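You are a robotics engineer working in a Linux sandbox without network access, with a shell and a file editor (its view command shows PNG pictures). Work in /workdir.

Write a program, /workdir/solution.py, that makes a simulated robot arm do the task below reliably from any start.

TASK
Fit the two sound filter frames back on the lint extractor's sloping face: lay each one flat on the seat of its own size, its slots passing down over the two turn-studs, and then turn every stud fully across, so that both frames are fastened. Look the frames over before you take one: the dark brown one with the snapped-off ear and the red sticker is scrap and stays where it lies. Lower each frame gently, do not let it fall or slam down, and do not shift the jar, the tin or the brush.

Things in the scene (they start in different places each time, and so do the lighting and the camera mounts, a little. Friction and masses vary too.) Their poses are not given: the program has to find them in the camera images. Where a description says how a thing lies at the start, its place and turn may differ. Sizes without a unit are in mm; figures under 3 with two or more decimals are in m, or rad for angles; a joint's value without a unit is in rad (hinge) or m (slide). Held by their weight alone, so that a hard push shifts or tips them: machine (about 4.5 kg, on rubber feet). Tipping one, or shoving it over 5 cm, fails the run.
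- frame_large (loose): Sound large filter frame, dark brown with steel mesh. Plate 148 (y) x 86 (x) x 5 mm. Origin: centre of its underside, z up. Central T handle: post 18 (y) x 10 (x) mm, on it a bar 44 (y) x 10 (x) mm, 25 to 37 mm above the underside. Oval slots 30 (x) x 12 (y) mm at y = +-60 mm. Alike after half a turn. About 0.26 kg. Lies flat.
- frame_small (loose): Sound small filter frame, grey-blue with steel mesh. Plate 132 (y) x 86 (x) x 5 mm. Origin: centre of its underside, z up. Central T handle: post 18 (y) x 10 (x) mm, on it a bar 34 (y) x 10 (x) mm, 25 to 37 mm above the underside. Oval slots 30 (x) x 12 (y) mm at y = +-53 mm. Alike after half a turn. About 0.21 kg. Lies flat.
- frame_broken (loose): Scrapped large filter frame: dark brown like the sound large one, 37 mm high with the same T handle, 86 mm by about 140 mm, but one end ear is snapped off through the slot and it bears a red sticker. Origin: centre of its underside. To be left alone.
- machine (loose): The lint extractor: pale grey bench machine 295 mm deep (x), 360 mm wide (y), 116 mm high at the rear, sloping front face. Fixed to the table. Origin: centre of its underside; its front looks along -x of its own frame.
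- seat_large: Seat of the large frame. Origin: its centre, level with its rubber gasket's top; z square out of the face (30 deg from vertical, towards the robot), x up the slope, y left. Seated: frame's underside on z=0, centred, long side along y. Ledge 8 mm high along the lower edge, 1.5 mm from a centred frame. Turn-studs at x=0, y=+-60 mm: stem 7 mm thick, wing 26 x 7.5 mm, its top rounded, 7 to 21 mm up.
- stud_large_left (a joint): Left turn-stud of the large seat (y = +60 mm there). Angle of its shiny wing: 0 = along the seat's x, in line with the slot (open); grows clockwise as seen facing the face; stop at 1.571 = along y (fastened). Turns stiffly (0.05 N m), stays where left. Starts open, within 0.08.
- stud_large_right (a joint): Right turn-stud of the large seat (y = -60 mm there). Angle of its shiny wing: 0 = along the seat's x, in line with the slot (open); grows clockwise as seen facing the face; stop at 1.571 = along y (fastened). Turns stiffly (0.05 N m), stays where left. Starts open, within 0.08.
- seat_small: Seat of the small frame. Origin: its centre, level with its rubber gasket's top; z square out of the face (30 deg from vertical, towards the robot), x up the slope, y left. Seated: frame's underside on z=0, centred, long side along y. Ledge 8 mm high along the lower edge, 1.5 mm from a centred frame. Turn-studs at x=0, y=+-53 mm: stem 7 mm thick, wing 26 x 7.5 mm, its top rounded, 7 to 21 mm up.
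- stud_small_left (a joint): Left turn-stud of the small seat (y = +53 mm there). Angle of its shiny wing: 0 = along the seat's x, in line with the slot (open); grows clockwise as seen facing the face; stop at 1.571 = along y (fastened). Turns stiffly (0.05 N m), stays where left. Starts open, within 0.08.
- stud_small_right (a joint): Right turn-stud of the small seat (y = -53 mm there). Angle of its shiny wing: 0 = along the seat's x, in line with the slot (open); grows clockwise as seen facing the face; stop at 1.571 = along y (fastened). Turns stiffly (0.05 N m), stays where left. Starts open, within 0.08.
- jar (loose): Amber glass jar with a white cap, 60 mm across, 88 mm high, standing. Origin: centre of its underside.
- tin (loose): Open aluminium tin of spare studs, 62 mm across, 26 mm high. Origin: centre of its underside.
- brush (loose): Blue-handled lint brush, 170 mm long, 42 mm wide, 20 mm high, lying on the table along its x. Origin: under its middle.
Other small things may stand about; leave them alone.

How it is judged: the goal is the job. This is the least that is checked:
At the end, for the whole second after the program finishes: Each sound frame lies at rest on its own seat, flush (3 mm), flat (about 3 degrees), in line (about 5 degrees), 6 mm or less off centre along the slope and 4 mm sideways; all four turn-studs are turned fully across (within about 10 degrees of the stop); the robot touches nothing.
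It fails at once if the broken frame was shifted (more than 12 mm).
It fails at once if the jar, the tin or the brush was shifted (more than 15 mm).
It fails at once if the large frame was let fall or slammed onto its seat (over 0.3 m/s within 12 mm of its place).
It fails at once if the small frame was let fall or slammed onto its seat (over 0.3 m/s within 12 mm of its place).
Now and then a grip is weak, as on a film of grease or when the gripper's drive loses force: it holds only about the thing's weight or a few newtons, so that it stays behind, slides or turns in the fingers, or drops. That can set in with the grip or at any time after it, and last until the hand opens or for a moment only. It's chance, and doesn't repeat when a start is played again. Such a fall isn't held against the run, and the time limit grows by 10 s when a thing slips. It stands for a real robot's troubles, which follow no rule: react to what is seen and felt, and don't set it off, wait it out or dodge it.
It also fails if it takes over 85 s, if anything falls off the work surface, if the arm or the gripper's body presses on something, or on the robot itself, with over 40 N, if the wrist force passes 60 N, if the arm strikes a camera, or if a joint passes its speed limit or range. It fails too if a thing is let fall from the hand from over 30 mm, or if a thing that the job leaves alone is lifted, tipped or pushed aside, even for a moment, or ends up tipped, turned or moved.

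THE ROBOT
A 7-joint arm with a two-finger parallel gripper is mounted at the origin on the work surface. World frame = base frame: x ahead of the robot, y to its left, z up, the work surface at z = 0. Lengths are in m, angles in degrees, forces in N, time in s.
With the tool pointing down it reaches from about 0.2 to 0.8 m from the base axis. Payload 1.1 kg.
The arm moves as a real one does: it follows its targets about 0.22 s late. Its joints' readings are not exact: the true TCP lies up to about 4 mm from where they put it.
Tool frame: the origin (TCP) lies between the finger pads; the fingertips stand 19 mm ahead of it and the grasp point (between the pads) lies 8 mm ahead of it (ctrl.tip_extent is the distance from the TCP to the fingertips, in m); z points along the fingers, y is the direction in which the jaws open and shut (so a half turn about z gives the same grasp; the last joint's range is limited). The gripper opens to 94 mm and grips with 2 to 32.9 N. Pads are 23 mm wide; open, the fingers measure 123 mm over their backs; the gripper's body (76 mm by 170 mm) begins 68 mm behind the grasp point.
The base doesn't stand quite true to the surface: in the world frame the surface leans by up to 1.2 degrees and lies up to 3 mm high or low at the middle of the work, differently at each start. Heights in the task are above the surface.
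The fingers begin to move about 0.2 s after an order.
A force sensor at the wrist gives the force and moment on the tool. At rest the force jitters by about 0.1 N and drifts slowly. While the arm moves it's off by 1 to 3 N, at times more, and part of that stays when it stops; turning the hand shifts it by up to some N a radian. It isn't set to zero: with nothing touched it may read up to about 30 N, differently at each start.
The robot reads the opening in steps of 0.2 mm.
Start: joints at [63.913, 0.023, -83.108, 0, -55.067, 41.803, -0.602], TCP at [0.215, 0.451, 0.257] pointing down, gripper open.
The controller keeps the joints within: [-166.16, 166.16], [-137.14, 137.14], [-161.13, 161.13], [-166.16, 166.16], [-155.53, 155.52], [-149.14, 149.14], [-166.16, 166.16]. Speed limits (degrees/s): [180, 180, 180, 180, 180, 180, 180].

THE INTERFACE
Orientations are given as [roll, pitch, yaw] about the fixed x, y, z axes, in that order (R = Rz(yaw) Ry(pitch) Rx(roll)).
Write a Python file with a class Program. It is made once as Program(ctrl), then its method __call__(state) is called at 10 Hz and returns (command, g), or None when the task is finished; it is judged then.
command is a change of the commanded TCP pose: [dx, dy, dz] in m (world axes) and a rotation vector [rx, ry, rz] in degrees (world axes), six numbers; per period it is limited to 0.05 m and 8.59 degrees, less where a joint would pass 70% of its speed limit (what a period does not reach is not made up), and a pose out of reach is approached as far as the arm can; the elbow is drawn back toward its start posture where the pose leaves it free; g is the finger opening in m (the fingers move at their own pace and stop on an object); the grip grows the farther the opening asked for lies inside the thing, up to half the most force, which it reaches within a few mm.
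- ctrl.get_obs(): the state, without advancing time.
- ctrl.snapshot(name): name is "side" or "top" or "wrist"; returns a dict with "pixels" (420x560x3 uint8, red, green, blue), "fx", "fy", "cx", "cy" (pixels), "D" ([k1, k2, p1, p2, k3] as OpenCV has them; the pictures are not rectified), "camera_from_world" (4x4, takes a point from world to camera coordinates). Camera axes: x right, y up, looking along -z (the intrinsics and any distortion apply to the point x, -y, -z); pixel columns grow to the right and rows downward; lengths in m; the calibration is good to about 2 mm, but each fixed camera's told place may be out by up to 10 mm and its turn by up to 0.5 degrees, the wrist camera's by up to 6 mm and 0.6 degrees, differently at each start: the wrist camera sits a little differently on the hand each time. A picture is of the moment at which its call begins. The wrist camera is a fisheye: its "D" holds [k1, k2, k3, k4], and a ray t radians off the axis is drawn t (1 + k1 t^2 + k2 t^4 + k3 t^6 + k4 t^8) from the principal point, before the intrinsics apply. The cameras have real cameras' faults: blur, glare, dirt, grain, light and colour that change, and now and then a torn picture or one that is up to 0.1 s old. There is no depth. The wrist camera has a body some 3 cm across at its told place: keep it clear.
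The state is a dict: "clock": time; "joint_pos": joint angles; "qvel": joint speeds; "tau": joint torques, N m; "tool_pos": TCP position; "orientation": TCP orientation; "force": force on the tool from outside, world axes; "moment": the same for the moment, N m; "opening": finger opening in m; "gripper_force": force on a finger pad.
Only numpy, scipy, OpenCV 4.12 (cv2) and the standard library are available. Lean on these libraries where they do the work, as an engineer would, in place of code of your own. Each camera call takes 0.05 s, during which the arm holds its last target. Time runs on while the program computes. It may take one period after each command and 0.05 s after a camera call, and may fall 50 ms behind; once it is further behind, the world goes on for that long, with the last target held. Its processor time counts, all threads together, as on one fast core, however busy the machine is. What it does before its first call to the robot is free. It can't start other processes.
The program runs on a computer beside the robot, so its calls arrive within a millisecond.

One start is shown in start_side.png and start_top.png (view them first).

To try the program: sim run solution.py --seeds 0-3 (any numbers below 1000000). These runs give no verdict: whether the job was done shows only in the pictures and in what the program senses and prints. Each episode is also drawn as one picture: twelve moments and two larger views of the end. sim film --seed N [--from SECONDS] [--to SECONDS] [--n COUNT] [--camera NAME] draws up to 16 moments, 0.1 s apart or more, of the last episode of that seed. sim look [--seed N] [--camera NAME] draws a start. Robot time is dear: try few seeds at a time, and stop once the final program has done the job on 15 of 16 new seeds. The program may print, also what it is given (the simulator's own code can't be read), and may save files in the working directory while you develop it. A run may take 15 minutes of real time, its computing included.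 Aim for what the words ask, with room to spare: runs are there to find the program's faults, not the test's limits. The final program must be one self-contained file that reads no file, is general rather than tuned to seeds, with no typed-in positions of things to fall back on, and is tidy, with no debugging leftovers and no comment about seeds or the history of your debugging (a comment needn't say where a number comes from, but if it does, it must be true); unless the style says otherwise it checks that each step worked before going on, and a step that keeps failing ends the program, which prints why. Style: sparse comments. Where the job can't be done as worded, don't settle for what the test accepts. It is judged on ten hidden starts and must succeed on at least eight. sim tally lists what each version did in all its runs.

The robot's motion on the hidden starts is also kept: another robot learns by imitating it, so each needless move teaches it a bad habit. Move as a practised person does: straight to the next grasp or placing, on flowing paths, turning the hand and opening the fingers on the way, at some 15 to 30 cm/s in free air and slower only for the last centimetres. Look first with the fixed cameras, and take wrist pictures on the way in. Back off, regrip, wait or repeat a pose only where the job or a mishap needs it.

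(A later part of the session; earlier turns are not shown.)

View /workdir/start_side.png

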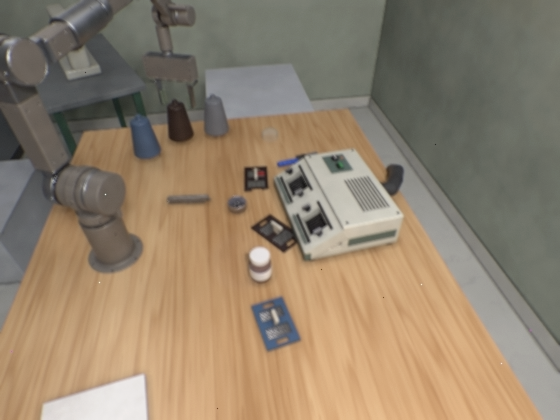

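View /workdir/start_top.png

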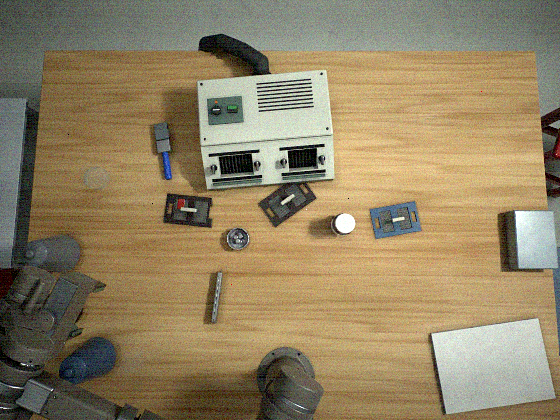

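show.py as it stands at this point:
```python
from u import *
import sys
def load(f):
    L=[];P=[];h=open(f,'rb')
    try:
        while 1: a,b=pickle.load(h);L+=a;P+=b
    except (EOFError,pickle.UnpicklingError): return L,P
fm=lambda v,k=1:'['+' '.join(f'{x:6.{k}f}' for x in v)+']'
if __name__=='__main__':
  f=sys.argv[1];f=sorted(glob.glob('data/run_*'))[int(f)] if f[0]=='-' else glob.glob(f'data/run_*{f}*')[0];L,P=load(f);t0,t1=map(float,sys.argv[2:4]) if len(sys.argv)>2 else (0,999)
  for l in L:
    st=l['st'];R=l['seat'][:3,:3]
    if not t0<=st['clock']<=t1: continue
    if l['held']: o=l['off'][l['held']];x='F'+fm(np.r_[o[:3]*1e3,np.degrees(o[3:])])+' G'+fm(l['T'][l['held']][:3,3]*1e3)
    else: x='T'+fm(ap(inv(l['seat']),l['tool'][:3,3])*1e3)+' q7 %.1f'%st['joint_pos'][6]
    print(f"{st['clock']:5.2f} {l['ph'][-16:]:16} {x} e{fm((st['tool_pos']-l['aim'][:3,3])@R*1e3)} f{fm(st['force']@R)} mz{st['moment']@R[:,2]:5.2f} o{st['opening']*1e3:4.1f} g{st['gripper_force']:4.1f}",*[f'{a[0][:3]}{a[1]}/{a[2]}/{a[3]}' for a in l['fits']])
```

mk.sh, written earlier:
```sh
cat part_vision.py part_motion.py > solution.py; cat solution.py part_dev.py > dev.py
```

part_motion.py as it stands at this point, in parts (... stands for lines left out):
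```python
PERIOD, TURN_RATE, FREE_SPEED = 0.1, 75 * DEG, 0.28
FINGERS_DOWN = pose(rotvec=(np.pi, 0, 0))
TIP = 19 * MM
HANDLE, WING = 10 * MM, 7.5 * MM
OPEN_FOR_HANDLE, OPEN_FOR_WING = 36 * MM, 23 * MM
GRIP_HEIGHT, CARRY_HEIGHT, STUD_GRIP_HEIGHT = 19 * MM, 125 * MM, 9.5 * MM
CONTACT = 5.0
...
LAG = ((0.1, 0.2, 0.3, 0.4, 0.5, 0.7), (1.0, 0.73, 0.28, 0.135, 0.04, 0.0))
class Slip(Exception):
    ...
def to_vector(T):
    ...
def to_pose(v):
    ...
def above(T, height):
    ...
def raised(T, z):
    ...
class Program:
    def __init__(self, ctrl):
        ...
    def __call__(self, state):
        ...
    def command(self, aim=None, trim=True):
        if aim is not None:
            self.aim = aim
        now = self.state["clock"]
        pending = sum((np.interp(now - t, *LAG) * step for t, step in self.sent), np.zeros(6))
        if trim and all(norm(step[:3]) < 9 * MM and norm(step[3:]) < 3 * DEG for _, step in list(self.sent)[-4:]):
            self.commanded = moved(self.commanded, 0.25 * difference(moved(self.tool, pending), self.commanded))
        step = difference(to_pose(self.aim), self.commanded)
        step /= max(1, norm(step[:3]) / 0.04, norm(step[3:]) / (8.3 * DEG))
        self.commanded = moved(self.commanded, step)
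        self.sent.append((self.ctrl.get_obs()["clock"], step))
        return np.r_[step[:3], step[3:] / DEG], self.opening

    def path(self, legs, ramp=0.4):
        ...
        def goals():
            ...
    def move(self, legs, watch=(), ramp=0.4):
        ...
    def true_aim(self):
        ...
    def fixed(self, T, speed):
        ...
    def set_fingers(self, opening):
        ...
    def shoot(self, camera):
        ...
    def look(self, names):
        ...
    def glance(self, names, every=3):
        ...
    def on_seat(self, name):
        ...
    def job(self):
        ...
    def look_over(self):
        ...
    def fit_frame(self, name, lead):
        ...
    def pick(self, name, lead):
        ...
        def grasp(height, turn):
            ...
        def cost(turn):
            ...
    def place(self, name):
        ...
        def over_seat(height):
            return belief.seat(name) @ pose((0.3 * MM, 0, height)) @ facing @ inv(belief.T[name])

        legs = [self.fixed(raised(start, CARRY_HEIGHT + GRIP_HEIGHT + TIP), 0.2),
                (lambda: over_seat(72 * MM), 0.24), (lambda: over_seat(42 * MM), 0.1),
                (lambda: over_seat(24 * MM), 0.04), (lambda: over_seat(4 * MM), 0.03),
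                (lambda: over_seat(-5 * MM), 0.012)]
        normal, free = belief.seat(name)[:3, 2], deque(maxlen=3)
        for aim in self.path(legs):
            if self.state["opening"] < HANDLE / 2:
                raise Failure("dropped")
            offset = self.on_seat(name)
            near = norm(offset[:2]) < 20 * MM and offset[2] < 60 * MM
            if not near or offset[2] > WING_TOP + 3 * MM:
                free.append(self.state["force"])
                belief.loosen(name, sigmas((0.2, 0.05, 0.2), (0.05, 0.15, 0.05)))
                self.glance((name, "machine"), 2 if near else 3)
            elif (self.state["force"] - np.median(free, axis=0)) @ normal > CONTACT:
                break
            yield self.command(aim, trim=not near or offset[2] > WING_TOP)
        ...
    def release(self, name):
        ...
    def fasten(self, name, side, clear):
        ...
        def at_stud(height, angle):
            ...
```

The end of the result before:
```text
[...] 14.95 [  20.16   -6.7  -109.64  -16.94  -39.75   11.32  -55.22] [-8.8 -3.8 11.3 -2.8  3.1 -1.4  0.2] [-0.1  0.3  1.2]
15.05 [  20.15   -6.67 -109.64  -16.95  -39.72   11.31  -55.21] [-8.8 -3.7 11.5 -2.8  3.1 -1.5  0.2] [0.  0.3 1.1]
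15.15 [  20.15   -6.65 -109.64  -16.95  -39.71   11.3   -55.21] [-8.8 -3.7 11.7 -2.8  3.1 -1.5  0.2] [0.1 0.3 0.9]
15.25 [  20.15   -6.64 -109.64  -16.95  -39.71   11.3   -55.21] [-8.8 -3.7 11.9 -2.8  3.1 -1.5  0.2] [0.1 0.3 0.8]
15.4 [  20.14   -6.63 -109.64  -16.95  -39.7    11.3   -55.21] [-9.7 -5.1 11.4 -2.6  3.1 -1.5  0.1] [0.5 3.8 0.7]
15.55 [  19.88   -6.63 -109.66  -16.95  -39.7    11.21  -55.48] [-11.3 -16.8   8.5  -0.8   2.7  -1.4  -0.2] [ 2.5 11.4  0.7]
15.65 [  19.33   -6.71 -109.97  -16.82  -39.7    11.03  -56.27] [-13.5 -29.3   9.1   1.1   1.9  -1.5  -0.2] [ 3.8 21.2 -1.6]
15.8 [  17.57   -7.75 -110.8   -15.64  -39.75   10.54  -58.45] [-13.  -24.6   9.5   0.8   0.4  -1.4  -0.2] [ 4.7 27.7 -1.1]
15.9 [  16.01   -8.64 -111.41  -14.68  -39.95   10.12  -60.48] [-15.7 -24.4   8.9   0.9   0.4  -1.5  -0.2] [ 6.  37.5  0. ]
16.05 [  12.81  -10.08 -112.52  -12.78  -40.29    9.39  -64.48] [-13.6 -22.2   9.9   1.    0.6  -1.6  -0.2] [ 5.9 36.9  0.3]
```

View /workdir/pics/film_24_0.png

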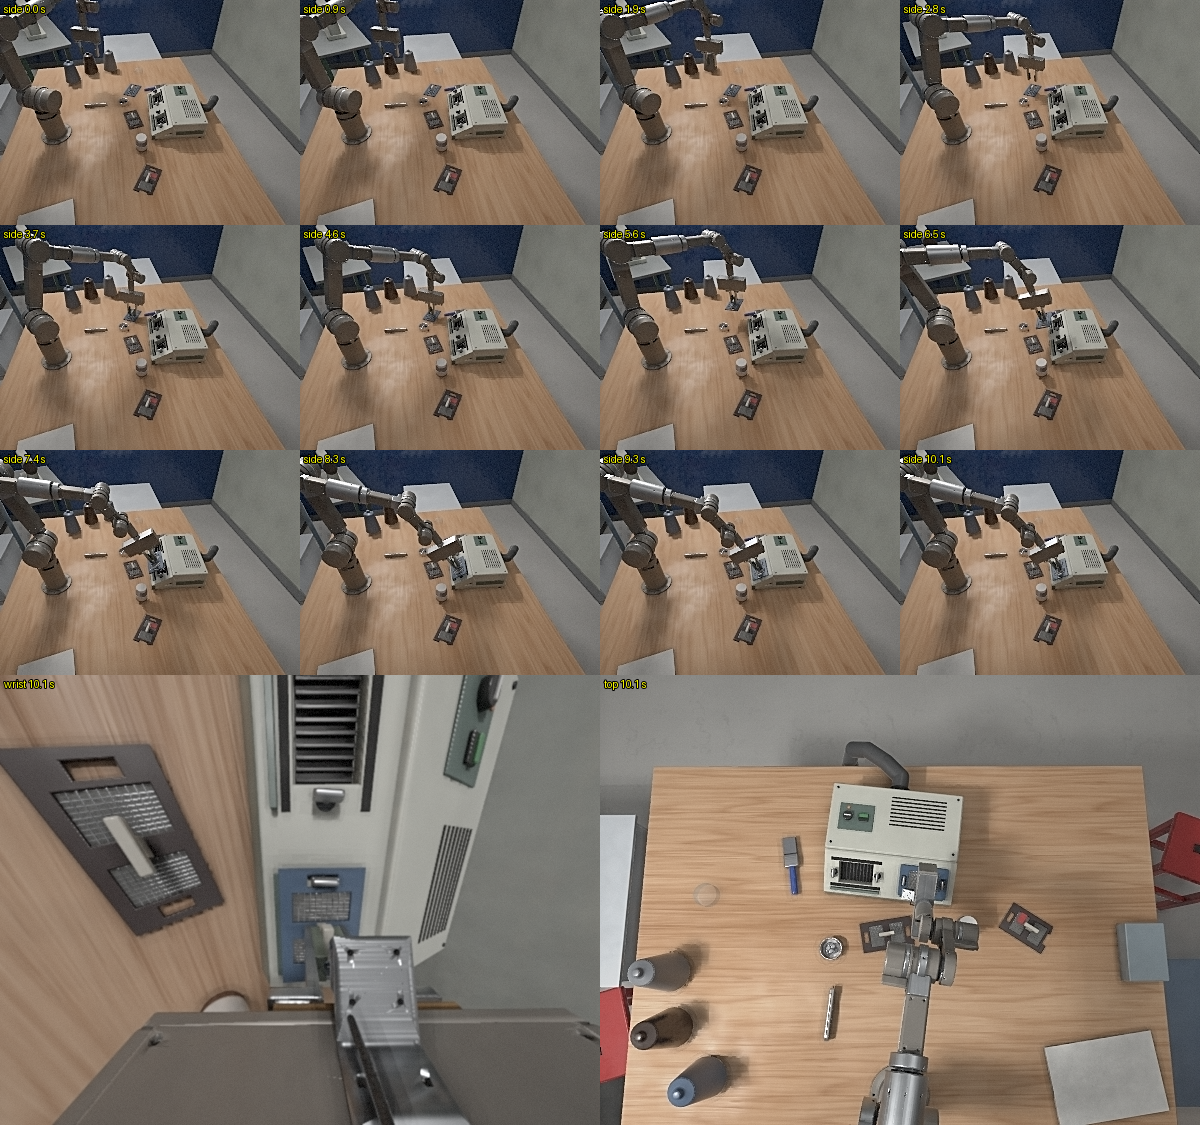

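```bash
cd /workdir; python3 - <<'E'
s=open('part_motion.py').read()
s=s.replace('''            self.commanded = moved(self.commanded, 0.25 * difference(moved(self.tool, pending), self.commanded))
''','''            stray, axis = difference(moved(self.tool, pending), self.commanded), self.tool[:3, 2]
            across = np.r_[stray[:3] - axis * (stray[:3] @ axis), 0, 0, 0]
            self.commanded = moved(self.commanded, 0.2 * stray + 0.6 * across)
''')
s=s.replace('''            return belief.seat(name) @ pose((0.3 * MM, 0, height)) @ facing @ inv(belief.T[name])
''','''            off_ledge = 0.8 * MM if height < WING_TOP - 5 * MM else 0.1 * MM
            return belief.seat(name) @ pose((off_ledge, 0, height)) @ facing @ inv(belief.T[name])
''')
s=s.replace('''(lambda: over_seat(24 * MM), 0.04), (lambda: over_seat(4 * MM), 0.03),
                (lambda: over_seat(-5 * MM), 0.012)]''','''(lambda: over_seat(20 * MM), 0.035), (lambda: over_seat(12 * MM), 0.025),
                (lambda: over_seat(3 * MM), 0.022), (lambda: over_seat(-6 * MM), 0.011)]''')
s=s.replace("yield self.command(aim, trim=not near or offset[2] > WING_TOP)","yield self.command(aim, trim=not near or offset[2] > 6 * MM)")
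open('part_motion.py','w').write(s)
E
sh mk.sh; sim run dev.py --seeds 0; python3 show.py -1 7.2 10.5; python3 show.py -1 15 33
```

```text
seed 0: ran (41.06 s, 0.91 s of it while the program computed)
  peaks (forces smoothed over 0.04 s; joint_speed as a share of its limit): {'wrist_N': 26.81, 'joint_speed': 0.5}
  printed:
    /workdir/data/run_214658_10654.pkl
    Both frames are seated and fastened after 39.8 s.
seed 0 drawn, picture: /workdir/pics/film_25_0.png
1 run
 7.31 fit_frame/place  F[  -8.6   30.1   75.8   -0.3    2.7   -1.7] G[   0.5    0.2   37.1] e[  -6.8   30.0   20.1] f[  -4.6    4.7   -9.2] mz 0.03 o 9.8 g16.4
 7.41 fit_frame/place  F[  -5.0   17.6   72.4   -0.3    1.7   -0.9] G[   0.5    0.2   37.1] e[  -3.9   17.8   24.6] f[  -5.3    5.1   -8.9] mz 0.03 o 9.8 g16.4
 7.51 fit_frame/place  F[  -0.3    8.1   68.8   -0.3    0.6   -0.4] G[   0.6    0.2   37.2] e[   0.2    8.5   28.1] f[  -5.1    4.6   -9.1] mz 0.03 o 9.8 g16.4 sma0.86/63/0 mac0.87/135/1
 7.66 fit_frame/place  F[   2.8    1.4   58.9   -0.2   -0.1   -0.1] G[   0.6    0.2   37.2] e[   2.7    1.6   22.7] f[  -5.0    4.2   -9.2] mz 0.04 o 9.8 g16.4
 7.76 fit_frame/place  F[   1.6    0.2   50.8   -0.1   -0.1   -0.0] G[   0.4    0.2   37.1] e[   1.2    0.4   18.3] f[  -5.0    4.9   -8.9] mz 0.03 o 9.8 g16.4 sma0.66/48/0 mac0.82/115/1
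 7.91 fit_frame/place  F[   0.2   -0.0   41.3   -0.0    0.0    0.0] G[   0.4    0.2   37.1] e[   0.0    0.0   12.1] f[  -4.9    5.4   -8.9] mz 0.04 o 9.8 g16.4
 8.01 fit_frame/place  F[   0.0   -0.0   37.2    0.0    0.0    0.0] G[   0.4    0.2   37.0] e[   0.1    0.0   11.6] f[  -5.1    4.4   -9.3] mz 0.04 o 9.8 g16.4 sma0.74/54/0 mac0.89/118/1
 8.16 fit_frame/place  F[   0.0   -0.1   32.1    0.1    0.0    0.0] G[   0.4    0.2   37.0] e[  -0.1   -0.1    9.7] f[  -5.2    4.5   -9.1] mz 0.04 o 9.8 g16.4
 8.26 fit_frame/place  F[  -0.1   -0.2   29.1    0.1   -0.0   -0.0] G[   0.4    0.2   37.0] e[  -0.2   -0.2    9.9] f[  -4.5    4.5   -9.4] mz 0.04 o 9.8 g16.4 sma0.71/52/0 mac0.91/117/1
 8.41 fit_frame/place  F[  -0.5   -0.6   24.6    0.1    0.0   -0.1] G[   0.4    0.2   37.0] e[  -0.8   -0.6    8.0] f[  -4.9    4.5   -9.1] mz 0.03 o 9.8 g16.4
 8.51 fit_frame/place  F[  -0.7   -0.7   22.0    0.1    0.0   -0.1] G[   0.4    0.2   37.0] e[  -1.2   -0.8    7.9] f[  -5.0    5.2   -9.2] mz 0.04 o 9.8 g16.4
 8.61 fit_frame/place  F[  -1.1   -1.0   19.2    0.0    0.1   -0.1] G[   0.4    0.2   37.0] e[  -1.8   -1.0    7.4] f[  -5.1    4.2   -9.6] mz 0.04 o 9.8 g16.4
 8.71 fit_frame/place  F[  -1.6   -1.2   16.2    0.0    0.1   -0.2] G[   0.4    0.2   37.0] e[  -2.3   -1.2    6.7] f[  -4.1    4.2   -8.8] mz 0.06 o 9.8 g16.4
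 8.81 fit_frame/place  F[  -1.6   -1.4   13.4    0.0    0.1   -0.3] G[   0.4    0.2   37.0] e[  -2.3   -1.4    6.1] f[  -3.4    4.7   -9.4] mz 0.11 o 9.8 g16.4
 8.91 fit_frame/place  F[  -1.4   -0.8   11.2    0.0    0.2   -0.4] G[   0.4    0.2   37.0] e[  -2.1   -0.8    5.9] f[  -4.7    4.3   -9.1] mz 0.04 o 9.8 g16.4
 9.01 fit_frame/place  F[  -0.6    0.4    9.3    0.1    0.2   -0.2] G[   0.4    0.2   37.0] e[  -1.2    0.3    5.9] f[  -4.9    4.6   -8.9] mz 0.04 o 9.8 g16.4
 9.11 fit_frame/place  F[   1.6    1.1    7.8    0.0    0.1   -0.0] G[   0.4    0.2   37.0] e[   0.8    1.0    5.8] f[  -5.1    4.5   -9.1] mz 0.04 o 9.8 g16.4
 9.21 fit_frame/place  F[   2.2    1.4    6.1    0.0    0.0    0.0] G[   0.4    0.2   37.0] e[   1.5    1.3    5.4] f[  -5.7    4.2   -9.2] mz 0.06 o 9.8 g16.4
 9.31 fit_frame/place  F[   2.3    1.3    4.6    0.0   -0.0    0.0] G[   0.4    0.2   37.0] e[   1.5    1.3    4.9] f[  -5.8    4.4   -9.3] mz 0.04 o 9.8 g16.4
 9.41 fit_frame/place  F[   2.5    1.2    3.4    0.0   -0.1    0.2] G[   0.4    0.2   37.0] e[   1.7    1.2    4.8] f[  -5.7    4.7   -8.9] mz 0.10 o 9.8 g16.4
 9.51 fit_frame/place  F[   2.9    1.1    2.2    0.0   -0.1    0.2] G[   0.4    0.2   37.0] e[   2.0    1.1    4.8] f[  -6.1    4.7   -9.6] mz 0.01 o 9.8 g16.4
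 9.61 fit_frame/place  F[   4.3    0.9    1.3   -0.0   -0.3    0.2] G[   0.4    0.2   37.0] e[   3.3    0.9    4.9] f[  -4.6    6.1   -6.1] mz 0.02 o 9.8 g16.4
 9.71 ease/set_fingers T[   4.4 -184.7   37.6] q7 -93.7 e[   3.2    1.0    0.0] f[  -6.3    8.6    9.1] mz 0.04 o 9.8 g16.5
 9.81 ease/set_fingers T[   4.4 -184.7   37.5] q7 -93.7 e[   3.2    0.9   -0.1] f[  -9.8    8.1   15.3] mz 0.03 o 9.8 g16.4
 9.91 ease/set_fingers T[   4.4 -184.7   37.5] q7 -93.7 e[   3.2    1.0   -0.1] f[  -9.9    8.1   15.0] mz 0.03 o 9.8 g16.4
10.01 _frame/pick/move T[   5.2 -185.0   36.9] q7 -93.7 e[   4.0    0.8   -2.1] f[  -4.7    4.5   -7.5] mz 0.03 o19.9 g 0.0 sma0.75/55/2 mac0.94/110/1
10.16 _frame/pick/move T[   5.3 -185.0   36.9] q7 -93.7 e[   4.1    0.8   -7.7] f[  -3.6    4.8   -7.3] mz 0.04 o22.9 g 0.0
10.26 _frame/pick/move T[   5.5 -185.0   37.7] q7 -93.7 e[   4.2    0.9  -16.2] f[  -4.5    4.7   -7.9] mz 0.04 o22.9 g 0.1
10.36 _frame/pick/move T[   3.4 -184.9   40.5] q7 -93.7 e[   3.3    0.3  -26.0] f[  -3.8    4.2   -7.9] mz 0.04 o33.0 g 0.0 lar0.74/82/2 mac0.94/113/0
15.01 fit_frame/place  F[   1.5   -2.9   69.7    0.0    1.0    0.4] G[   0.8    0.1   35.8] e[   2.1   -3.0   30.2] f[  -5.8    4.2  -10.0] mz 0.04 o 9.8 g16.4
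15.11 fit_frame/place  F[   4.4    0.3   61.8    0.1    0.1    0.1] G[   0.8    0.1   35.7] e[   4.3    0.0   26.4] f[  -5.0    5.6   -9.1] mz 0.04 o 9.8 g16.4 lar0.84/56/1 mac0.98/46/0
15.26 fit_frame/place  F[   1.5    1.3   48.0   -0.0    0.1    0.0] G[   0.8    0.1   35.7] e[   1.4    1.2   16.3] f[  -5.8    4.6  -10.5] mz 0.04 o 9.8 g16.4
15.36 fit_frame/place  F[   0.2    2.3   42.3    0.0    0.1    0.1] G[   0.8    0.2   35.6] e[   0.2    2.3   13.9] f[  -5.3    4.3  -10.5] mz 0.05 o 9.8 g16.4 lar0.87/58/0 mac0.95/42/0
15.51 fit_frame/place  F[  -0.4    3.9   36.0    0.2    0.0    0.3] G[   0.8    0.2   35.6] e[  -0.5    3.9   11.3] f[  -5.4    4.7   -9.9] mz 0.05 o 9.8 g16.4
15.61 fit_frame/place  F[  -0.3    2.7   32.6    0.1    0.0    0.1] G[   0.8    0.2   35.6] e[  -0.4    2.5   11.1] f[  -5.0    4.7  -10.1] mz 0.05 o 9.8 g16.4 lar0.84/56/0 mac0.98/40/0
15.76 fit_frame/place  F[   0.2   -1.0   27.4   -0.0   -0.0   -0.0] G[   0.8    0.2   35.6] e[  -0.0   -1.0    8.9] f[  -4.9    4.7  -10.4] mz 0.05 o 9.8 g16.4
15.86 fit_frame/place  F[   0.3   -2.2   24.5   -0.1    0.0   -0.1] G[   0.8    0.2   35.5] e[  -0.1   -2.2    8.6] f[  -5.2    4.8  -10.2] mz 0.05 o 9.8 g16.4 lar0.79/53/0 mac0.93/39/0
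16.01 fit_frame/place  F[  -0.9   -2.0   19.9   -0.1    0.1   -0.0] G[   0.8    0.2   35.5] e[  -1.4   -2.0    6.5] f[  -5.5    4.9   -9.5] mz 0.05 o 9.8 g16.4
16.11 fit_frame/place  F[  -1.4   -2.0   17.3   -0.1    0.2    0.0] G[   0.8    0.2   35.5] e[  -2.0   -1.9    6.3] f[  -5.1    4.6   -9.7] mz 0.04 o 9.8 g16.4
16.21 fit_frame/place  F[  -1.9   -1.4   14.6   -0.1    0.2    0.0] G[   0.8    0.2   35.5] e[  -2.6   -1.4    5.8] f[  -4.2    4.3  -10.0] mz 0.01 o 9.8 g16.4
16.31 fit_frame/place  F[  -1.8   -0.9   12.1   -0.1    0.2    0.0] G[   0.8    0.2   35.5] e[  -2.5   -0.8    5.6] f[  -4.7    4.5   -9.8] mz-0.00 o 9.8 g16.4
16.41 fit_frame/place  F[  -1.2   -1.1   10.2   -0.2    0.3    0.0] G[   0.8    0.2   35.5] e[  -1.8   -1.0    5.6] f[  -5.9    4.1   -9.6] mz 0.04 o 9.8 g16.4
16.51 fit_frame/place  F[   1.0   -0.3    8.7   -0.1    0.1   -0.0] G[   0.8    0.2   35.5] e[   0.3   -0.3    5.7] f[  -5.1    5.0   -9.9] mz 0.05 o 9.8 g16.4
16.61 fit_frame/place  F[   2.0    0.1    7.1   -0.0    0.1   -0.1] G[   0.8    0.2   35.5] e[   1.2    0.1    5.6] f[  -6.0    4.6   -9.9] mz 0.05 o 9.8 g16.4
16.71 fit_frame/place  F[   2.1    0.1    5.4   -0.1    0.0   -0.1] G[   0.8    0.2   35.5] e[   1.3    0.1    5.0] f[  -6.7    4.9   -9.7] mz 0.05 o 9.8 g16.4
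16.81 fit_frame/place  F[   2.1    0.3    4.0   -0.0   -0.0   -0.1] G[   0.8    0.2   35.5] e[   1.3    0.3    4.7] f[  -7.1    4.8   -9.6] mz 0.06 o 9.8 g16.4
16.91 fit_frame/place  F[   2.2    0.4    2.8   -0.0   -0.1   -0.1] G[   0.8    0.2   35.5] e[   1.4    0.4    4.6] f[  -7.2    4.6   -9.8] mz 0.08 o 9.8 g16.4
17.01 fit_frame/place  F[   2.6    0.5    1.6    0.0   -0.1   -0.0] G[   0.8    0.2   35.5] e[   1.7    0.5    4.5] f[  -6.9    4.3   -9.7] mz 0.16 o 9.8 g16.5
17.11 fit_frame/place  F[   3.8    1.0    0.5    0.1   -0.3   -0.1] G[   0.8    0.2   35.5] e[   2.8    0.9    4.5] f[  -4.8    5.1   -8.8] mz 0.03 o 9.8 g16.4
17.21 fit_frame/place  F[   3.9    1.1   -0.2    0.1   -0.3   -0.1] G[   0.8    0.2   35.5] e[   2.9    1.1    4.7] f[  -5.7    6.4   -6.0] mz 0.01 o 9.8 g16.5
17.31 ease/set_fingers T[   4.0    1.7   35.0] q7 -57.3 e[   3.0    1.2    0.0] f[ -11.1    4.5    9.3] mz 0.04 o 9.8 g16.5
17.41 ease/set_fingers T[   4.0    1.7   34.9] q7 -57.3 e[   3.0    1.2   -0.1] f[ -14.2    3.4   17.5] mz 0.04 o 9.8 g16.5
17.51 ease/set_fingers T[   4.0    1.7   34.9] q7 -57.3 e[   3.0    1.2   -0.1] f[ -13.8    3.6   16.8] mz 0.04 o 9.8 g16.5
17.61 fasten/move      T[   5.4    2.2   34.6] q7 -57.3 e[   4.3    1.7   -2.1] f[  -4.2    4.6   -7.4] mz 0.05 o19.9 g 0.0 lar0.71/47/1 mac0.85/33/0
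17.76 fasten/move      T[   5.5    2.2   34.6] q7 -57.3 e[   4.3    1.8   -8.1] f[  -3.7    4.9   -7.1] mz 0.04 o22.9 g 0.0
17.86 fasten/move      T[   5.4    1.9   35.3] q7 -57.3 e[   4.3    1.5  -17.1] f[  -4.7    5.6   -8.7] mz 0.04 o22.9 g 0.5
17.96 fasten/move      T[   4.8    0.3   38.9] q7 -57.3 e[   3.7   -1.5  -22.0] f[  -3.8    5.7   -6.8] mz 0.04 o22.9 g 0.0 mac0.82/33/0
18.11 fasten/move      T[   2.7   -4.0   47.6] q7 -57.2 e[   1.7   -9.0  -17.7] f[  -4.1    4.8   -7.5] mz 0.05 o22.9 g 0.0
18.21 fasten/move      T[   1.7   -4.6   53.8] q7 -56.2 e[   0.7  -14.2  -12.2] f[  -4.3    3.9   -7.7] mz 0.04 o22.9 g 0.0
18.31 fasten/move      T[   1.1   -2.2   60.0] q7 -53.4 e[   0.2  -16.9   -6.2] f[  -2.9    4.5   -7.0] mz 0.04 o22.9 g 0.0 mac0.83/40/0
18.46 fasten/move      T[  -1.5    3.1   64.3] q7 -46.3 e[  -2.3  -16.5   -1.7] f[  -2.9    4.6   -7.2] mz 0.04 o22.9 g 0.0
18.56 fasten/move      T[  -3.8    6.5   65.1] q7 -40.6 e[  -4.5  -18.1   -0.9] f[  -2.5    4.9   -5.8] mz 0.04 o22.9 g 0.0
18.66 fasten/move      T[  -5.6    9.5   66.0] q7 -33.6 e[  -6.1  -20.0   -0.0] f[  -1.9    4.6   -8.3] mz 0.04 o22.9 g 0.0 mac0.78/65/0
18.81 fasten/move      T[  -5.6   15.4   67.7] q7 -23.0 e[  -6.0  -19.2    1.7] f[  -0.1    6.1   -7.3] mz 0.03 o22.9 g 0.0
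18.91 fasten/move      T[  -6.2   18.8   67.7] q7 -16.4 e[  -6.6  -20.7    1.7] f[   0.2    4.3   -7.7] mz 0.03 o22.9 g 0.0
19.01 fasten/move      T[  -6.1   23.2   67.7] q7 -9.0 e[  -6.4  -21.3    1.7] f[   0.1    3.2   -7.9] mz 0.02 o22.9 g 0.0 mac0.85/115/0
19.16 fasten/move      T[  -6.1   29.8   67.7] q7 1.8 e[  -6.3  -19.7    1.7] f[   0.8    3.1   -6.6] mz 0.03 o22.9 g 0.0
19.26 fasten/move      T[  -6.2   33.6   67.7] q7 8.5 e[  -6.3  -20.7    1.9] f[   0.6    2.8   -7.0] mz 0.03 o22.9 g 0.0
19.36 fasten/move      T[  -6.3   37.9   67.7] q7 15.9 e[  -6.2  -19.9    4.2] f[   1.4    2.0   -8.6] mz 0.02 o22.9 g 0.0 mac0.88/127/0
19.51 fasten/move      T[  -6.2   44.5   67.5] q7 26.4 e[  -6.2  -15.2    9.1] f[   3.1    1.5   -7.3] mz 0.02 o22.9 g 0.0
19.61 fasten/move      T[  -6.2   47.9   66.8] q7 32.0 e[  -6.2  -12.1   15.8] f[   2.7    2.0   -8.2] mz 0.02 o22.9 g 0.0
19.71 fasten/move      T[  -6.1   50.5   64.2] q7 36.6 e[  -6.0   -9.2   20.7] f[   3.0    0.8   -7.2] mz 0.02 o22.9 g 0.0 mac0.93/127/1
19.86 fasten/move      T[  -7.2   52.2   57.3] q7 40.5 e[  -7.1   -7.7   20.1] f[   2.5   -0.0   -7.6] mz 0.02 o22.9 g 0.0
19.96 fasten/move      T[  -6.0   54.5   52.2] q7 41.6 e[  -6.0   -5.5   19.7] f[   3.6    0.3   -6.9] mz 0.03 o22.9 g 0.0
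20.06 fasten/move      T[  -4.9   56.9   46.0] q7 42.1 e[  -4.9   -2.9   16.4] f[   2.9    0.4   -8.0] mz 0.02 o22.9 g 0.0 mac0.92/107/1
20.21 fasten/move      T[  -2.4   61.1   37.4] q7 42.5 e[  -2.4    1.2    8.9] f[   3.1    0.6   -7.1] mz 0.03 o22.9 g 0.0
20.31 fasten/move      T[  -1.1   63.1   33.8] q7 42.6 e[  -1.0    3.1    5.3] f[   3.3    1.0   -7.7] mz 0.03 o22.9 g 0.0
20.41 sten/set_fingers T[  -0.6   63.7   31.5] q7 42.6 e[  -0.6    3.7    3.0] f[   3.2    1.1   -7.4] mz 0.03 o22.9 g 0.0
20.51 sten/set_fingers T[   0.1   62.0   30.1] q7 42.6 e[   0.1    2.0    1.6] f[   3.0    0.5   -7.5] mz 0.03 o22.9 g 0.0
20.61 sten/set_fingers T[   1.0   60.4   29.5] q7 42.6 e[   1.0    0.4    1.0] f[   3.5    0.8   -7.7] mz 0.03 o22.9 g 0.0
20.71 sten/set_fingers T[   1.5   59.5   29.2] q7 42.6 e[   1.5   -0.4    0.7] f[   3.2    0.7   -7.7] mz 0.04 o10.5 g 0.0
20.81 sten/set_fingers T[   1.7   60.2   29.1] q7 42.6 e[   1.7    0.2    0.6] f[  -4.6    9.5   -0.6] mz-0.02 o 7.2 g16.4
20.91 fasten           T[   1.7   60.2   29.1] q7 42.6 e[   1.7    0.2    0.6] f[  -4.5    9.6   -0.7] mz-0.02 o 7.2 g16.4
21.01 fasten           T[   1.7   60.2   29.1] q7 42.6 e[   1.7    0.2    0.6] f[  -5.0    9.1   -0.2] mz-0.02 o 7.2 g16.4
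21.11 fasten           T[   1.7   60.2   29.1] q7 43.0 e[   1.7    0.2    0.6] f[  -4.9    8.6    0.4] mz 0.08 o 7.2 g16.4
21.21 fasten           T[   1.7   60.1   29.1] q7 44.8 e[   1.7    0.2    0.6] f[  -4.8    7.4    0.7] mz 0.08 o 7.2 g16.4
21.31 fasten           T[   1.7   60.1   29.1] q7 48.6 e[   1.7    0.1    0.6] f[  -5.4    6.3    0.5] mz 0.08 o 7.2 g16.4
21.41 fasten           T[   1.7   60.0   29.1] q7 54.1 e[   1.7    0.0    0.6] f[  -4.2    5.1    0.8] mz 0.09 o 7.2 g16.4
21.51 fasten           T[   1.6   59.9   29.1] q7 60.7 e[   1.6   -0.1    0.6] f[  -4.6    1.6    0.8] mz 0.09 o 7.2 g16.5
21.61 fasten           T[   1.6   59.8   29.1] q7 67.8 e[   1.6   -0.2    0.6] f[  -3.4    0.2    1.1] mz 0.09 o 7.2 g16.5
21.71 fasten           T[   1.5   59.7   29.0] q7 75.2 e[   1.5   -0.3    0.5] f[  -3.7   -2.6    1.5] mz 0.10 o 7.2 g16.5
21.81 fasten           T[   1.4   59.5   29.0] q7 82.6 e[   1.4   -0.4    0.5] f[  -3.4   -3.4    2.0] mz 0.11 o 7.2 g16.5
21.91 fasten           T[   1.3   59.4   29.0] q7 90.1 e[   1.3   -0.6    0.5] f[  -3.0   -4.6    3.2] mz 0.10 o 7.2 g16.5
22.01 fasten           T[   1.1   59.3   29.0] q7 97.6 e[   1.1   -0.7    0.5] f[  -4.2   -4.5    2.7] mz 0.11 o 7.2 g16.4
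22.11 fasten           T[   1.0   59.2   29.0] q7 105.1 e[   1.0   -0.8    0.5] f[  -4.6   -6.0    2.7] mz 0.12 o 7.2 g16.5
22.21 fasten           T[   0.9   59.1   29.0] q7 112.5 e[   0.9   -0.9    0.5] f[  -6.6   -5.6    2.2] mz 0.12 o 7.2 g16.5
22.31 fasten           T[   0.8   59.1   29.0] q7 119.5 e[   0.8   -0.9    0.5] f[  -7.6   -4.7    3.3] mz 0.12 o 7.2 g16.5
22.41 fasten           T[   0.6   59.0   29.0] q7 125.1 e[   0.6   -1.0    0.5] f[  -9.6   -4.7    3.8] mz 0.12 o 7.2 g16.5
22.51 fasten           T[   0.6   59.0   29.0] q7 128.8 e[   0.6   -1.0    0.5] f[ -10.4   -4.4    4.4] mz 0.12 o 7.2 g16.5
22.61 sten/set_fingers T[   0.5   59.0   29.0] q7 130.8 e[   0.5   -1.0    0.5] f[ -11.1   -4.2    4.6] mz 0.12 o 7.2 g16.5
22.71 sten/set_fingers T[   0.5   59.0   29.0] q7 131.8 e[   0.5   -1.0    0.5] f[ -10.6   -3.6    4.0] mz 0.12 o 7.2 g16.5
22.81 sten/set_fingers T[   0.5   59.0   29.0] q7 132.2 e[   0.5   -1.0    0.5] f[ -10.5   -3.0    3.6] mz 0.12 o 7.2 g16.5
22.91 sten/set_fingers T[   2.1   59.1   28.9] q7 132.4 e[   2.1   -0.9    0.4] f[  -0.7   -5.7   -7.1] mz 0.05 o18.7 g 0.0
23.01 fasten/move      T[   2.1   59.3   28.1] q7 132.5 e[   2.5   -0.7   -1.7] f[  -1.0   -6.2   -7.3] mz 0.06 o22.5 g 0.0 mac0.91/77/5
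23.16 fasten/move      T[   2.1   59.3   28.0] q7 132.6 e[   2.4   -0.7   -7.9] f[  -1.0   -6.2   -7.2] mz 0.06 o22.9 g 0.0
23.26 fasten/move      T[   1.2   58.5   27.9] q7 132.7 e[   1.5   -1.6  -18.1] f[  -0.9   -6.3   -7.1] mz 0.06 o22.9 g 0.0
23.36 fasten/move      T[   0.4   57.2   28.6] q7 132.7 e[   0.6   -1.5  -27.9] f[  -1.0   -6.1   -8.0] mz 0.06 o22.9 g 0.0 mac0.84/73/1
23.51 fasten/move      T[   3.7   57.1   39.2] q7 132.8 e[   3.9    3.0  -24.0] f[  -0.9   -5.3   -7.5] mz 0.05 o22.9 g 0.0
23.61 fasten/move      T[   3.6   57.4   47.3] q7 132.3 e[   3.8   11.1  -18.5] f[  -0.6   -6.1   -8.1] mz 0.06 o22.9 g 0.0
23.71 fasten/move      T[   3.0   55.6   55.2] q7 130.3 e[   3.0   19.4  -10.6] f[  -1.1   -6.4   -6.4] mz 0.05 o22.9 g 0.0 mac0.8/73/1
23.86 fasten/move      T[   1.6   53.1   64.1] q7 124.4 e[   1.7   26.8   -1.7] f[   0.3   -5.2   -7.4] mz 0.05 o22.9 g 0.0
23.96 fasten/move      T[   0.2   48.5   66.6] q7 118.9 e[   0.3   32.2    0.8] f[   1.3   -5.9   -8.0] mz 0.04 o22.9 g 0.0
24.06 fasten/move      T[  -0.1   40.8   67.4] q7 111.8 e[  -0.1   34.5    1.6] f[  -0.1   -4.9   -7.9] mz 0.05 o22.9 g 0.0 mac0.76/55/1
24.21 fasten/move      T[  -0.3   27.8   67.8] q7 100.6 e[  -0.2   31.5    1.9] f[   1.8   -5.1   -7.1] mz 0.05 o22.9 g 0.0
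24.31 fasten/move      T[  -0.2   20.1   67.9] q7 93.4 e[  -0.2   33.8    2.0] f[   2.6   -4.8   -7.7] mz 0.04 o22.9 g 0.0
24.41 fasten/move      T[  -0.2   11.2   67.8] q7 85.4 e[  -0.2   35.0    1.9] f[   2.3   -4.1   -7.3] mz 0.04 o22.9 g 0.0 mac0.78/59/1
24.56 fasten/move      T[  -0.2   -2.3   67.8] q7 73.6 e[  -0.2   31.5    1.9] f[   3.5   -3.2   -6.4] mz 0.04 o22.9 g 0.0
24.66 fasten/move      T[  -0.1  -10.0   67.8] q7 66.3 e[  -0.1   33.7    1.8] f[   3.0   -1.7   -6.9] mz 0.04 o22.9 g 0.0
24.76 fasten/move      T[  -0.1  -18.9   67.8] q7 58.1 e[  -0.1   33.7    2.8] f[   2.3   -2.4   -7.6] mz 0.03 o22.9 g 0.0 mac0.88/92/1
24.91 fasten/move      T[  -0.1  -32.2   67.8] q7 46.1 e[  -0.1   25.7    6.5] f[   2.8   -0.4   -7.5] mz 0.03 o22.9 g 0.0
25.01 fasten/move      T[   0.1  -39.6   67.5] q7 39.2 e[   0.1   20.4   12.5] f[   3.0   -1.5   -7.2] mz 0.03 o22.9 g 0.0
25.11 fasten/move      T[   0.2  -46.5   66.0] q7 33.0 e[   0.1   13.6   18.7] f[   3.0   -0.0   -7.8] mz 0.03 o22.9 g 0.0 mac0.91/131/0
25.26 fasten/move      T[   0.4  -54.0   63.3] q7 27.1 e[   0.3    6.1   22.9] f[   3.6   -0.5   -7.1] mz 0.03 o22.9 g 0.0
25.36 fasten/move      T[   1.9  -55.6   59.7] q7 25.3 e[   1.9    4.4   25.1] f[   3.1    0.5   -6.4] mz 0.03 o22.9 g 0.0
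25.46 fasten/move      T[   1.7  -56.8   52.2] q7 24.6 e[   1.6    3.3   21.3] f[   3.0    1.0   -7.2] mz 0.03 o22.9 g 0.0 mac0.96/138/0
25.61 fasten/move      T[  -0.8  -59.0   40.5] q7 24.2 e[  -0.8    1.0   11.6] f[   3.3    0.3   -8.0] mz 0.02 o22.9 g 0.0
25.71 fasten/move      T[  -1.3  -60.4   35.5] q7 24.0 e[  -1.3   -0.4    7.0] f[   2.9    0.7   -7.1] mz 0.03 o22.9 g 0.0
25.81 sten/set_fingers T[  -2.0  -61.4   31.5] q7 24.0 e[  -2.0   -1.4    3.0] f[   3.2    0.5   -7.4] mz 0.03 o22.9 g 0.0
25.91 sten/set_fingers T[  -3.0  -61.8   28.6] q7 24.0 e[  -3.0   -1.8    0.1] f[   3.4    0.7   -7.4] mz 0.03 o22.9 g 0.0
26.01 sten/set_fingers T[  -3.5  -61.6   27.2] q7 24.0 e[  -3.5   -1.6   -1.3] f[   3.2    0.5   -7.2] mz 0.03 o22.9 g 0.0
26.11 sten/set_fingers T[  -3.4  -61.1   26.8] q7 24.0 e[  -3.5   -1.1   -1.7] f[   1.1    7.6   -5.5] mz-0.02 o10.5 g 3.9
26.21 sten/set_fingers T[  -3.5  -59.8   26.8] q7 24.0 e[  -3.6    0.2   -1.8] f[   0.3    2.7   -4.9] mz 0.08 o 7.4 g16.5
26.31 fasten           T[  -3.5  -59.8   26.8] q7 24.0 e[  -3.6    0.2   -1.8] f[   0.3    2.6   -5.1] mz 0.08 o 7.4 g16.5
26.41 fasten           T[  -3.5  -59.8   26.8] q7 24.0 e[  -3.5    0.2   -1.7] f[  -0.8    3.4   -6.9] mz 0.09 o 7.4 g16.5
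26.51 fasten           T[  -3.5  -59.8   26.8] q7 24.5 e[  -3.5    0.2   -1.7] f[  -1.5    5.2   -7.8] mz 0.08 o 7.4 g16.5
26.61 fasten           T[  -3.4  -59.7   26.8] q7 26.4 e[  -3.5    0.3   -1.7] f[  -2.6    7.0   -6.7] mz 0.10 o 7.4 g16.5
26.71 fasten           T[  -3.4  -59.5   26.8] q7 30.2 e[  -3.4    0.5   -1.7] f[  -4.8   10.2   -7.0] mz 0.10 o 7.4 g16.5
26.81 fasten           T[  -3.3  -59.3   26.8] q7 35.6 e[  -3.3    0.7   -1.7] f[  -7.6   14.7   -6.7] mz 0.11 o 7.4 g16.5
26.91 fasten           T[  -3.0  -59.2   26.8] q7 42.2 e[  -3.0    0.8   -1.7] f[  -6.2   13.1  -11.6] mz 0.11 o 7.4 g16.5
27.01 fasten           T[  -2.8  -59.2   26.8] q7 49.3 e[  -2.8    0.9   -1.8] f[  -5.1    9.2  -14.3] mz 0.10 o 7.4 g16.5
27.11 fasten           T[  -2.5  -59.0   26.8] q7 56.6 e[  -2.5    1.0   -1.8] f[  -4.2    9.4  -17.9] mz 0.09 o 7.4 g16.5
27.21 fasten           T[  -2.1  -58.9   26.8] q7 64.1 e[  -2.1    1.1   -1.7] f[  -5.7    8.7  -17.8] mz 0.09 o 7.4 g16.5
27.31 fasten           T[  -1.8  -58.7   26.8] q7 71.5 e[  -1.8    1.3   -1.7] f[  -5.5    9.3  -20.8] mz 0.09 o 7.4 g16.5
27.41 fasten           T[  -1.4  -58.6   26.8] q7 79.0 e[  -1.4    1.4   -1.7] f[  -5.1    6.1  -21.0] mz 0.09 o 7.4 g16.5
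27.51 fasten           T[  -1.0  -58.4   26.8] q7 86.5 e[  -1.0    1.6   -1.7] f[  -3.9    6.3  -21.5] mz 0.08 o 7.4 g16.5
27.61 fasten           T[  -0.6  -58.3   26.8] q7 94.0 e[  -0.6    1.7   -1.7] f[  -4.1    4.2  -22.9] mz 0.08 o 7.4 g16.5
27.71 fasten           T[  -0.1  -58.1   26.8] q7 100.9 e[  -0.1    1.9   -1.7] f[  -4.6    2.8  -24.4] mz 0.08 o 7.4 g16.5
27.81 fasten           T[   0.2  -58.0   26.9] q7 106.5 e[   0.2    2.0   -1.6] f[  -3.3    1.3  -26.2] mz 0.09 o 7.4 g16.5
27.91 fasten           T[   0.5  -58.0   26.9] q7 110.2 e[   0.5    2.0   -1.6] f[  -2.8   -1.2  -27.7] mz 0.09 o 7.4 g16.5
28.01 fasten           T[   0.6  -58.0   26.9] q7 112.3 e[   0.6    2.0   -1.6] f[  -3.0   -1.5  -27.9] mz 0.10 o 7.4 g16.5
28.11 sten/set_fingers T[   0.6  -57.9   26.9] q7 113.2 e[   0.6    2.1   -1.6] f[  -2.9   -1.9  -28.1] mz 0.09 o 7.4 g16.5
28.21 sten/set_fingers T[   0.7  -57.9   26.9] q7 113.6 e[   0.7    2.1   -1.6] f[  -2.7   -1.8  -28.2] mz 0.10 o 7.4 g16.5
28.31 sten/set_fingers T[   0.7  -57.9   26.9] q7 113.8 e[   0.7    2.1   -1.6] f[  -2.6   -2.1  -28.3] mz 0.12 o 7.4 g16.5
28.41 sten/set_fingers T[   2.0  -59.2   27.2] q7 113.9 e[   2.0    0.8   -1.3] f[   0.2   -6.4   -6.8] mz 0.06 o18.7 g 0.0
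28.51 fasten/move      T[   1.5  -59.1   26.8] q7 113.9 e[   1.9    0.3   -3.4] f[  -1.4   -6.6   -7.7] mz 0.06 o22.5 g 0.0 mac0.96/110/3
28.66 fasten/move      T[   1.4  -59.2   26.8] q7 113.9 e[   1.8    0.3   -9.4] f[  -0.7   -6.4   -7.6] mz 0.06 o22.9 g 0.0
28.76 fasten/move      T[   2.6  -59.1   28.4] q7 114.0 e[   2.8    1.7  -15.8] f[  -0.7   -6.2   -7.5] mz 0.06 o22.9 g 0.0
28.86 fasten/move      T[   1.2  -60.2   31.6] q7 114.0 e[   1.4    3.8  -18.6] f[  -0.9   -6.5   -7.5] mz 0.06 o22.9 g 0.0 mac0.96/112/1
29.01 fasten/move      T[  -0.5  -62.9   39.5] q7 113.0 e[  -0.4    6.4  -12.4] f[  -0.0   -6.3   -7.4] mz 0.05 o22.9 g 0.0
29.11 fasten/move      T[  -0.7  -64.3   44.6] q7 110.8 e[  -0.6   11.1   -7.4] f[  -0.0   -5.7   -7.3] mz 0.05 o22.9 g 0.0
29.21 fasten/move      T[  -0.5  -65.7   48.9] q7 106.4 e[  -0.5   15.8   -3.1] f[   0.0   -7.1   -7.4] mz 0.05 o22.9 g 0.0 mac0.72/91/0
29.36 fasten/move      T[  -1.1  -71.5   51.9] q7 97.6 e[  -1.1   16.1   -0.1] f[   0.5   -6.2   -6.8] mz 0.05 o22.9 g 0.0
29.46 fasten/move      T[  -1.9  -76.1   52.4] q7 91.1 e[  -1.8   17.6    0.5] f[   0.6   -5.0   -6.8] mz 0.04 o22.9 g 0.0
29.56 fasten/move      T[  -2.2  -81.3   52.8] q7 83.7 e[  -2.0   18.4    0.6] f[   1.2   -4.6   -8.2] mz 0.04 o22.9 g 0.0 mac0.79/95/0
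29.71 fasten/move      T[  -2.3  -89.4   52.9] q7 72.5 e[  -2.2   16.5    0.8] f[   1.7   -4.2   -8.4] mz 0.04 o22.9 g 0.0
29.81 fasten/move      T[  -2.2  -94.2   52.9] q7 65.5 e[  -2.2   17.8    0.9] f[   2.4   -2.8   -7.2] mz 0.03 o22.9 g 0.0
29.91 fasten/move      T[  -2.4  -99.3   52.9] q7 57.7 e[  -2.2   18.5    0.8] f[   3.1   -2.8   -8.8] mz 0.04 o22.9 g 0.0 mac0.85/112/0
30.06 fasten/move      T[  -2.4 -107.5   52.8] q7 46.4 e[  -2.3   16.6    0.8] f[   3.2   -2.6   -7.1] mz 0.04 o22.9 g 0.0
30.16 fasten/move      T[  -2.3 -112.3   52.8] q7 39.3 e[  -2.3   16.8    2.2] f[   3.3   -1.7   -7.0] mz 0.03 o22.9 g 0.0
30.26 fasten/move      T[  -2.3 -117.6   52.7] q7 31.6 e[  -2.3   14.4    6.1] f[   3.3   -0.4   -8.1] mz 0.03 o22.9 g 0.0 mac0.8/107/0
30.41 fasten/move      T[  -2.3 -125.2   51.9] q7 21.1 e[  -2.3    7.8   11.1] f[   4.2   -0.5   -7.9] mz 0.03 o22.9 g 0.0
30.51 fasten/move      T[  -1.9 -128.8   51.4] q7 16.2 e[  -1.9    4.2   16.5] f[   3.1    0.1   -7.7] mz 0.03 o22.9 g 0.0
30.61 fasten/move      T[  -1.3 -131.4   50.0] q7 12.8 e[  -1.3    1.6   19.0] f[   3.1    0.1   -7.2] mz 0.03 o22.9 g 0.0 mac0.94/136/0
30.76 fasten/move      T[  -1.7 -132.9   42.7] q7 10.4 e[  -1.8    0.1   13.7] f[   3.1    0.9   -7.1] mz 0.03 o22.9 g 0.0
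30.86 fasten/move      T[  -3.1 -133.0   37.2] q7 9.8 e[  -3.1   -0.0    8.7] f[   3.0    1.0   -7.1] mz 0.03 o22.9 g 0.0
30.96 sten/set_fingers T[  -4.5 -133.2   32.5] q7 9.5 e[  -4.5   -0.2    4.0] f[   3.4    0.4   -6.6] mz 0.03 o22.9 g 0.0
31.06 sten/set_fingers T[  -6.2 -133.4   28.8] q7 9.3 e[  -6.2   -0.4    0.3] f[   2.7    0.6   -7.7] mz 0.03 o22.9 g 0.0
31.16 sten/set_fingers T[  -4.9 -133.4   27.5] q7 9.2 e[  -5.0   -0.4   -1.0] f[   3.1    0.9   -7.6] mz 0.02 o22.9 g 0.0
31.26 sten/set_fingers T[  -2.4 -133.1   27.7] q7 9.2 e[  -2.4   -0.1   -0.8] f[   3.1    1.2   -7.7] mz 0.03 o10.5 g 0.0
31.36 sten/set_fingers T[  -2.1 -133.5   27.7] q7 9.2 e[  -2.1   -0.5   -0.8] f[  -0.2   -0.1   -2.8] mz-0.00 o 7.4 g16.4
31.46 fasten           T[  -2.1 -133.5   27.6] q7 9.2 e[  -2.1   -0.5   -0.9] f[  -1.0   -0.2   -1.8] mz-0.01 o 7.4 g16.4
31.56 fasten           T[  -2.1 -133.5   27.6] q7 9.2 e[  -2.1   -0.5   -0.8] f[  -0.3   -0.1   -2.5] mz-0.01 o 7.4 g16.4
31.66 fasten           T[  -2.1 -133.5   27.6] q7 9.6 e[  -2.1   -0.5   -0.8] f[  -0.3    0.3   -2.6] mz 0.08 o 7.4 g16.5
31.76 fasten           T[  -2.1 -133.4   27.7] q7 11.5 e[  -2.1   -0.4   -0.8] f[   0.5    0.2   -2.8] mz 0.08 o 7.4 g16.4
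31.86 fasten           T[  -2.1 -133.3   27.7] q7 15.2 e[  -2.1   -0.3   -0.8] f[   0.0    0.8   -3.1] mz 0.08 o 7.4 g16.4
31.96 fasten           T[  -2.1 -133.1   27.7] q7 20.7 e[  -2.1   -0.1   -0.8] f[  -0.4    1.2   -3.5] mz 0.08 o 7.4 g16.4
32.06 fasten           T[  -2.0 -132.8   27.7] q7 27.3 e[  -2.0    0.2   -0.8] f[   0.2    2.1   -3.3] mz 0.08 o 7.4 g16.4
32.16 fasten           T[  -1.9 -132.6   27.7] q7 34.4 e[  -1.9    0.4   -0.8] f[   0.2    2.1   -3.6] mz 0.09 o 7.4 g16.4
32.26 fasten           T[  -1.7 -132.4   27.7] q7 41.7 e[  -1.7    0.6   -0.8] f[  -0.1    2.3   -5.6] mz 0.09 o 7.4 g16.4
32.36 fasten           T[  -1.5 -132.1   27.7] q7 49.1 e[  -1.5    0.9   -0.8] f[  -0.7    1.9   -5.7] mz 0.09 o 7.4 g16.4
32.46 fasten           T[  -1.3 -131.9   27.7] q7 56.6 e[  -1.3    1.1   -0.8] f[  -0.5    2.4   -4.6] mz 0.09 o 7.4 g16.4
32.56 fasten           T[  -1.1 -131.8   27.7] q7 64.0 e[  -1.1    1.2   -0.8] f[  -0.9    2.2   -6.1] mz 0.10 o 7.4 g16.4
32.66 fasten           T[  -0.8 -131.6   27.7] q7 71.5 e[  -0.8    1.4   -0.8] f[  -0.8    1.2   -7.7] mz 0.09 o 7.4 g16.4
32.76 fasten           T[  -0.6 -131.5   27.7] q7 78.9 e[  -0.6    1.5   -0.8] f[  -0.6    1.2   -7.2] mz 0.10 o 7.4 g16.4
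32.86 fasten           T[  -0.3 -131.4   27.7] q7 85.9 e[  -0.3    1.6   -0.8] f[  -1.6    0.1   -9.1] mz 0.10 o 7.4 g16.4
32.96 fasten           T[  -0.1 -131.3   27.7] q7 91.5 e[  -0.1    1.7   -0.8] f[  -1.5   -0.2   -9.8] mz 0.09 o 7.4 g16.4
```

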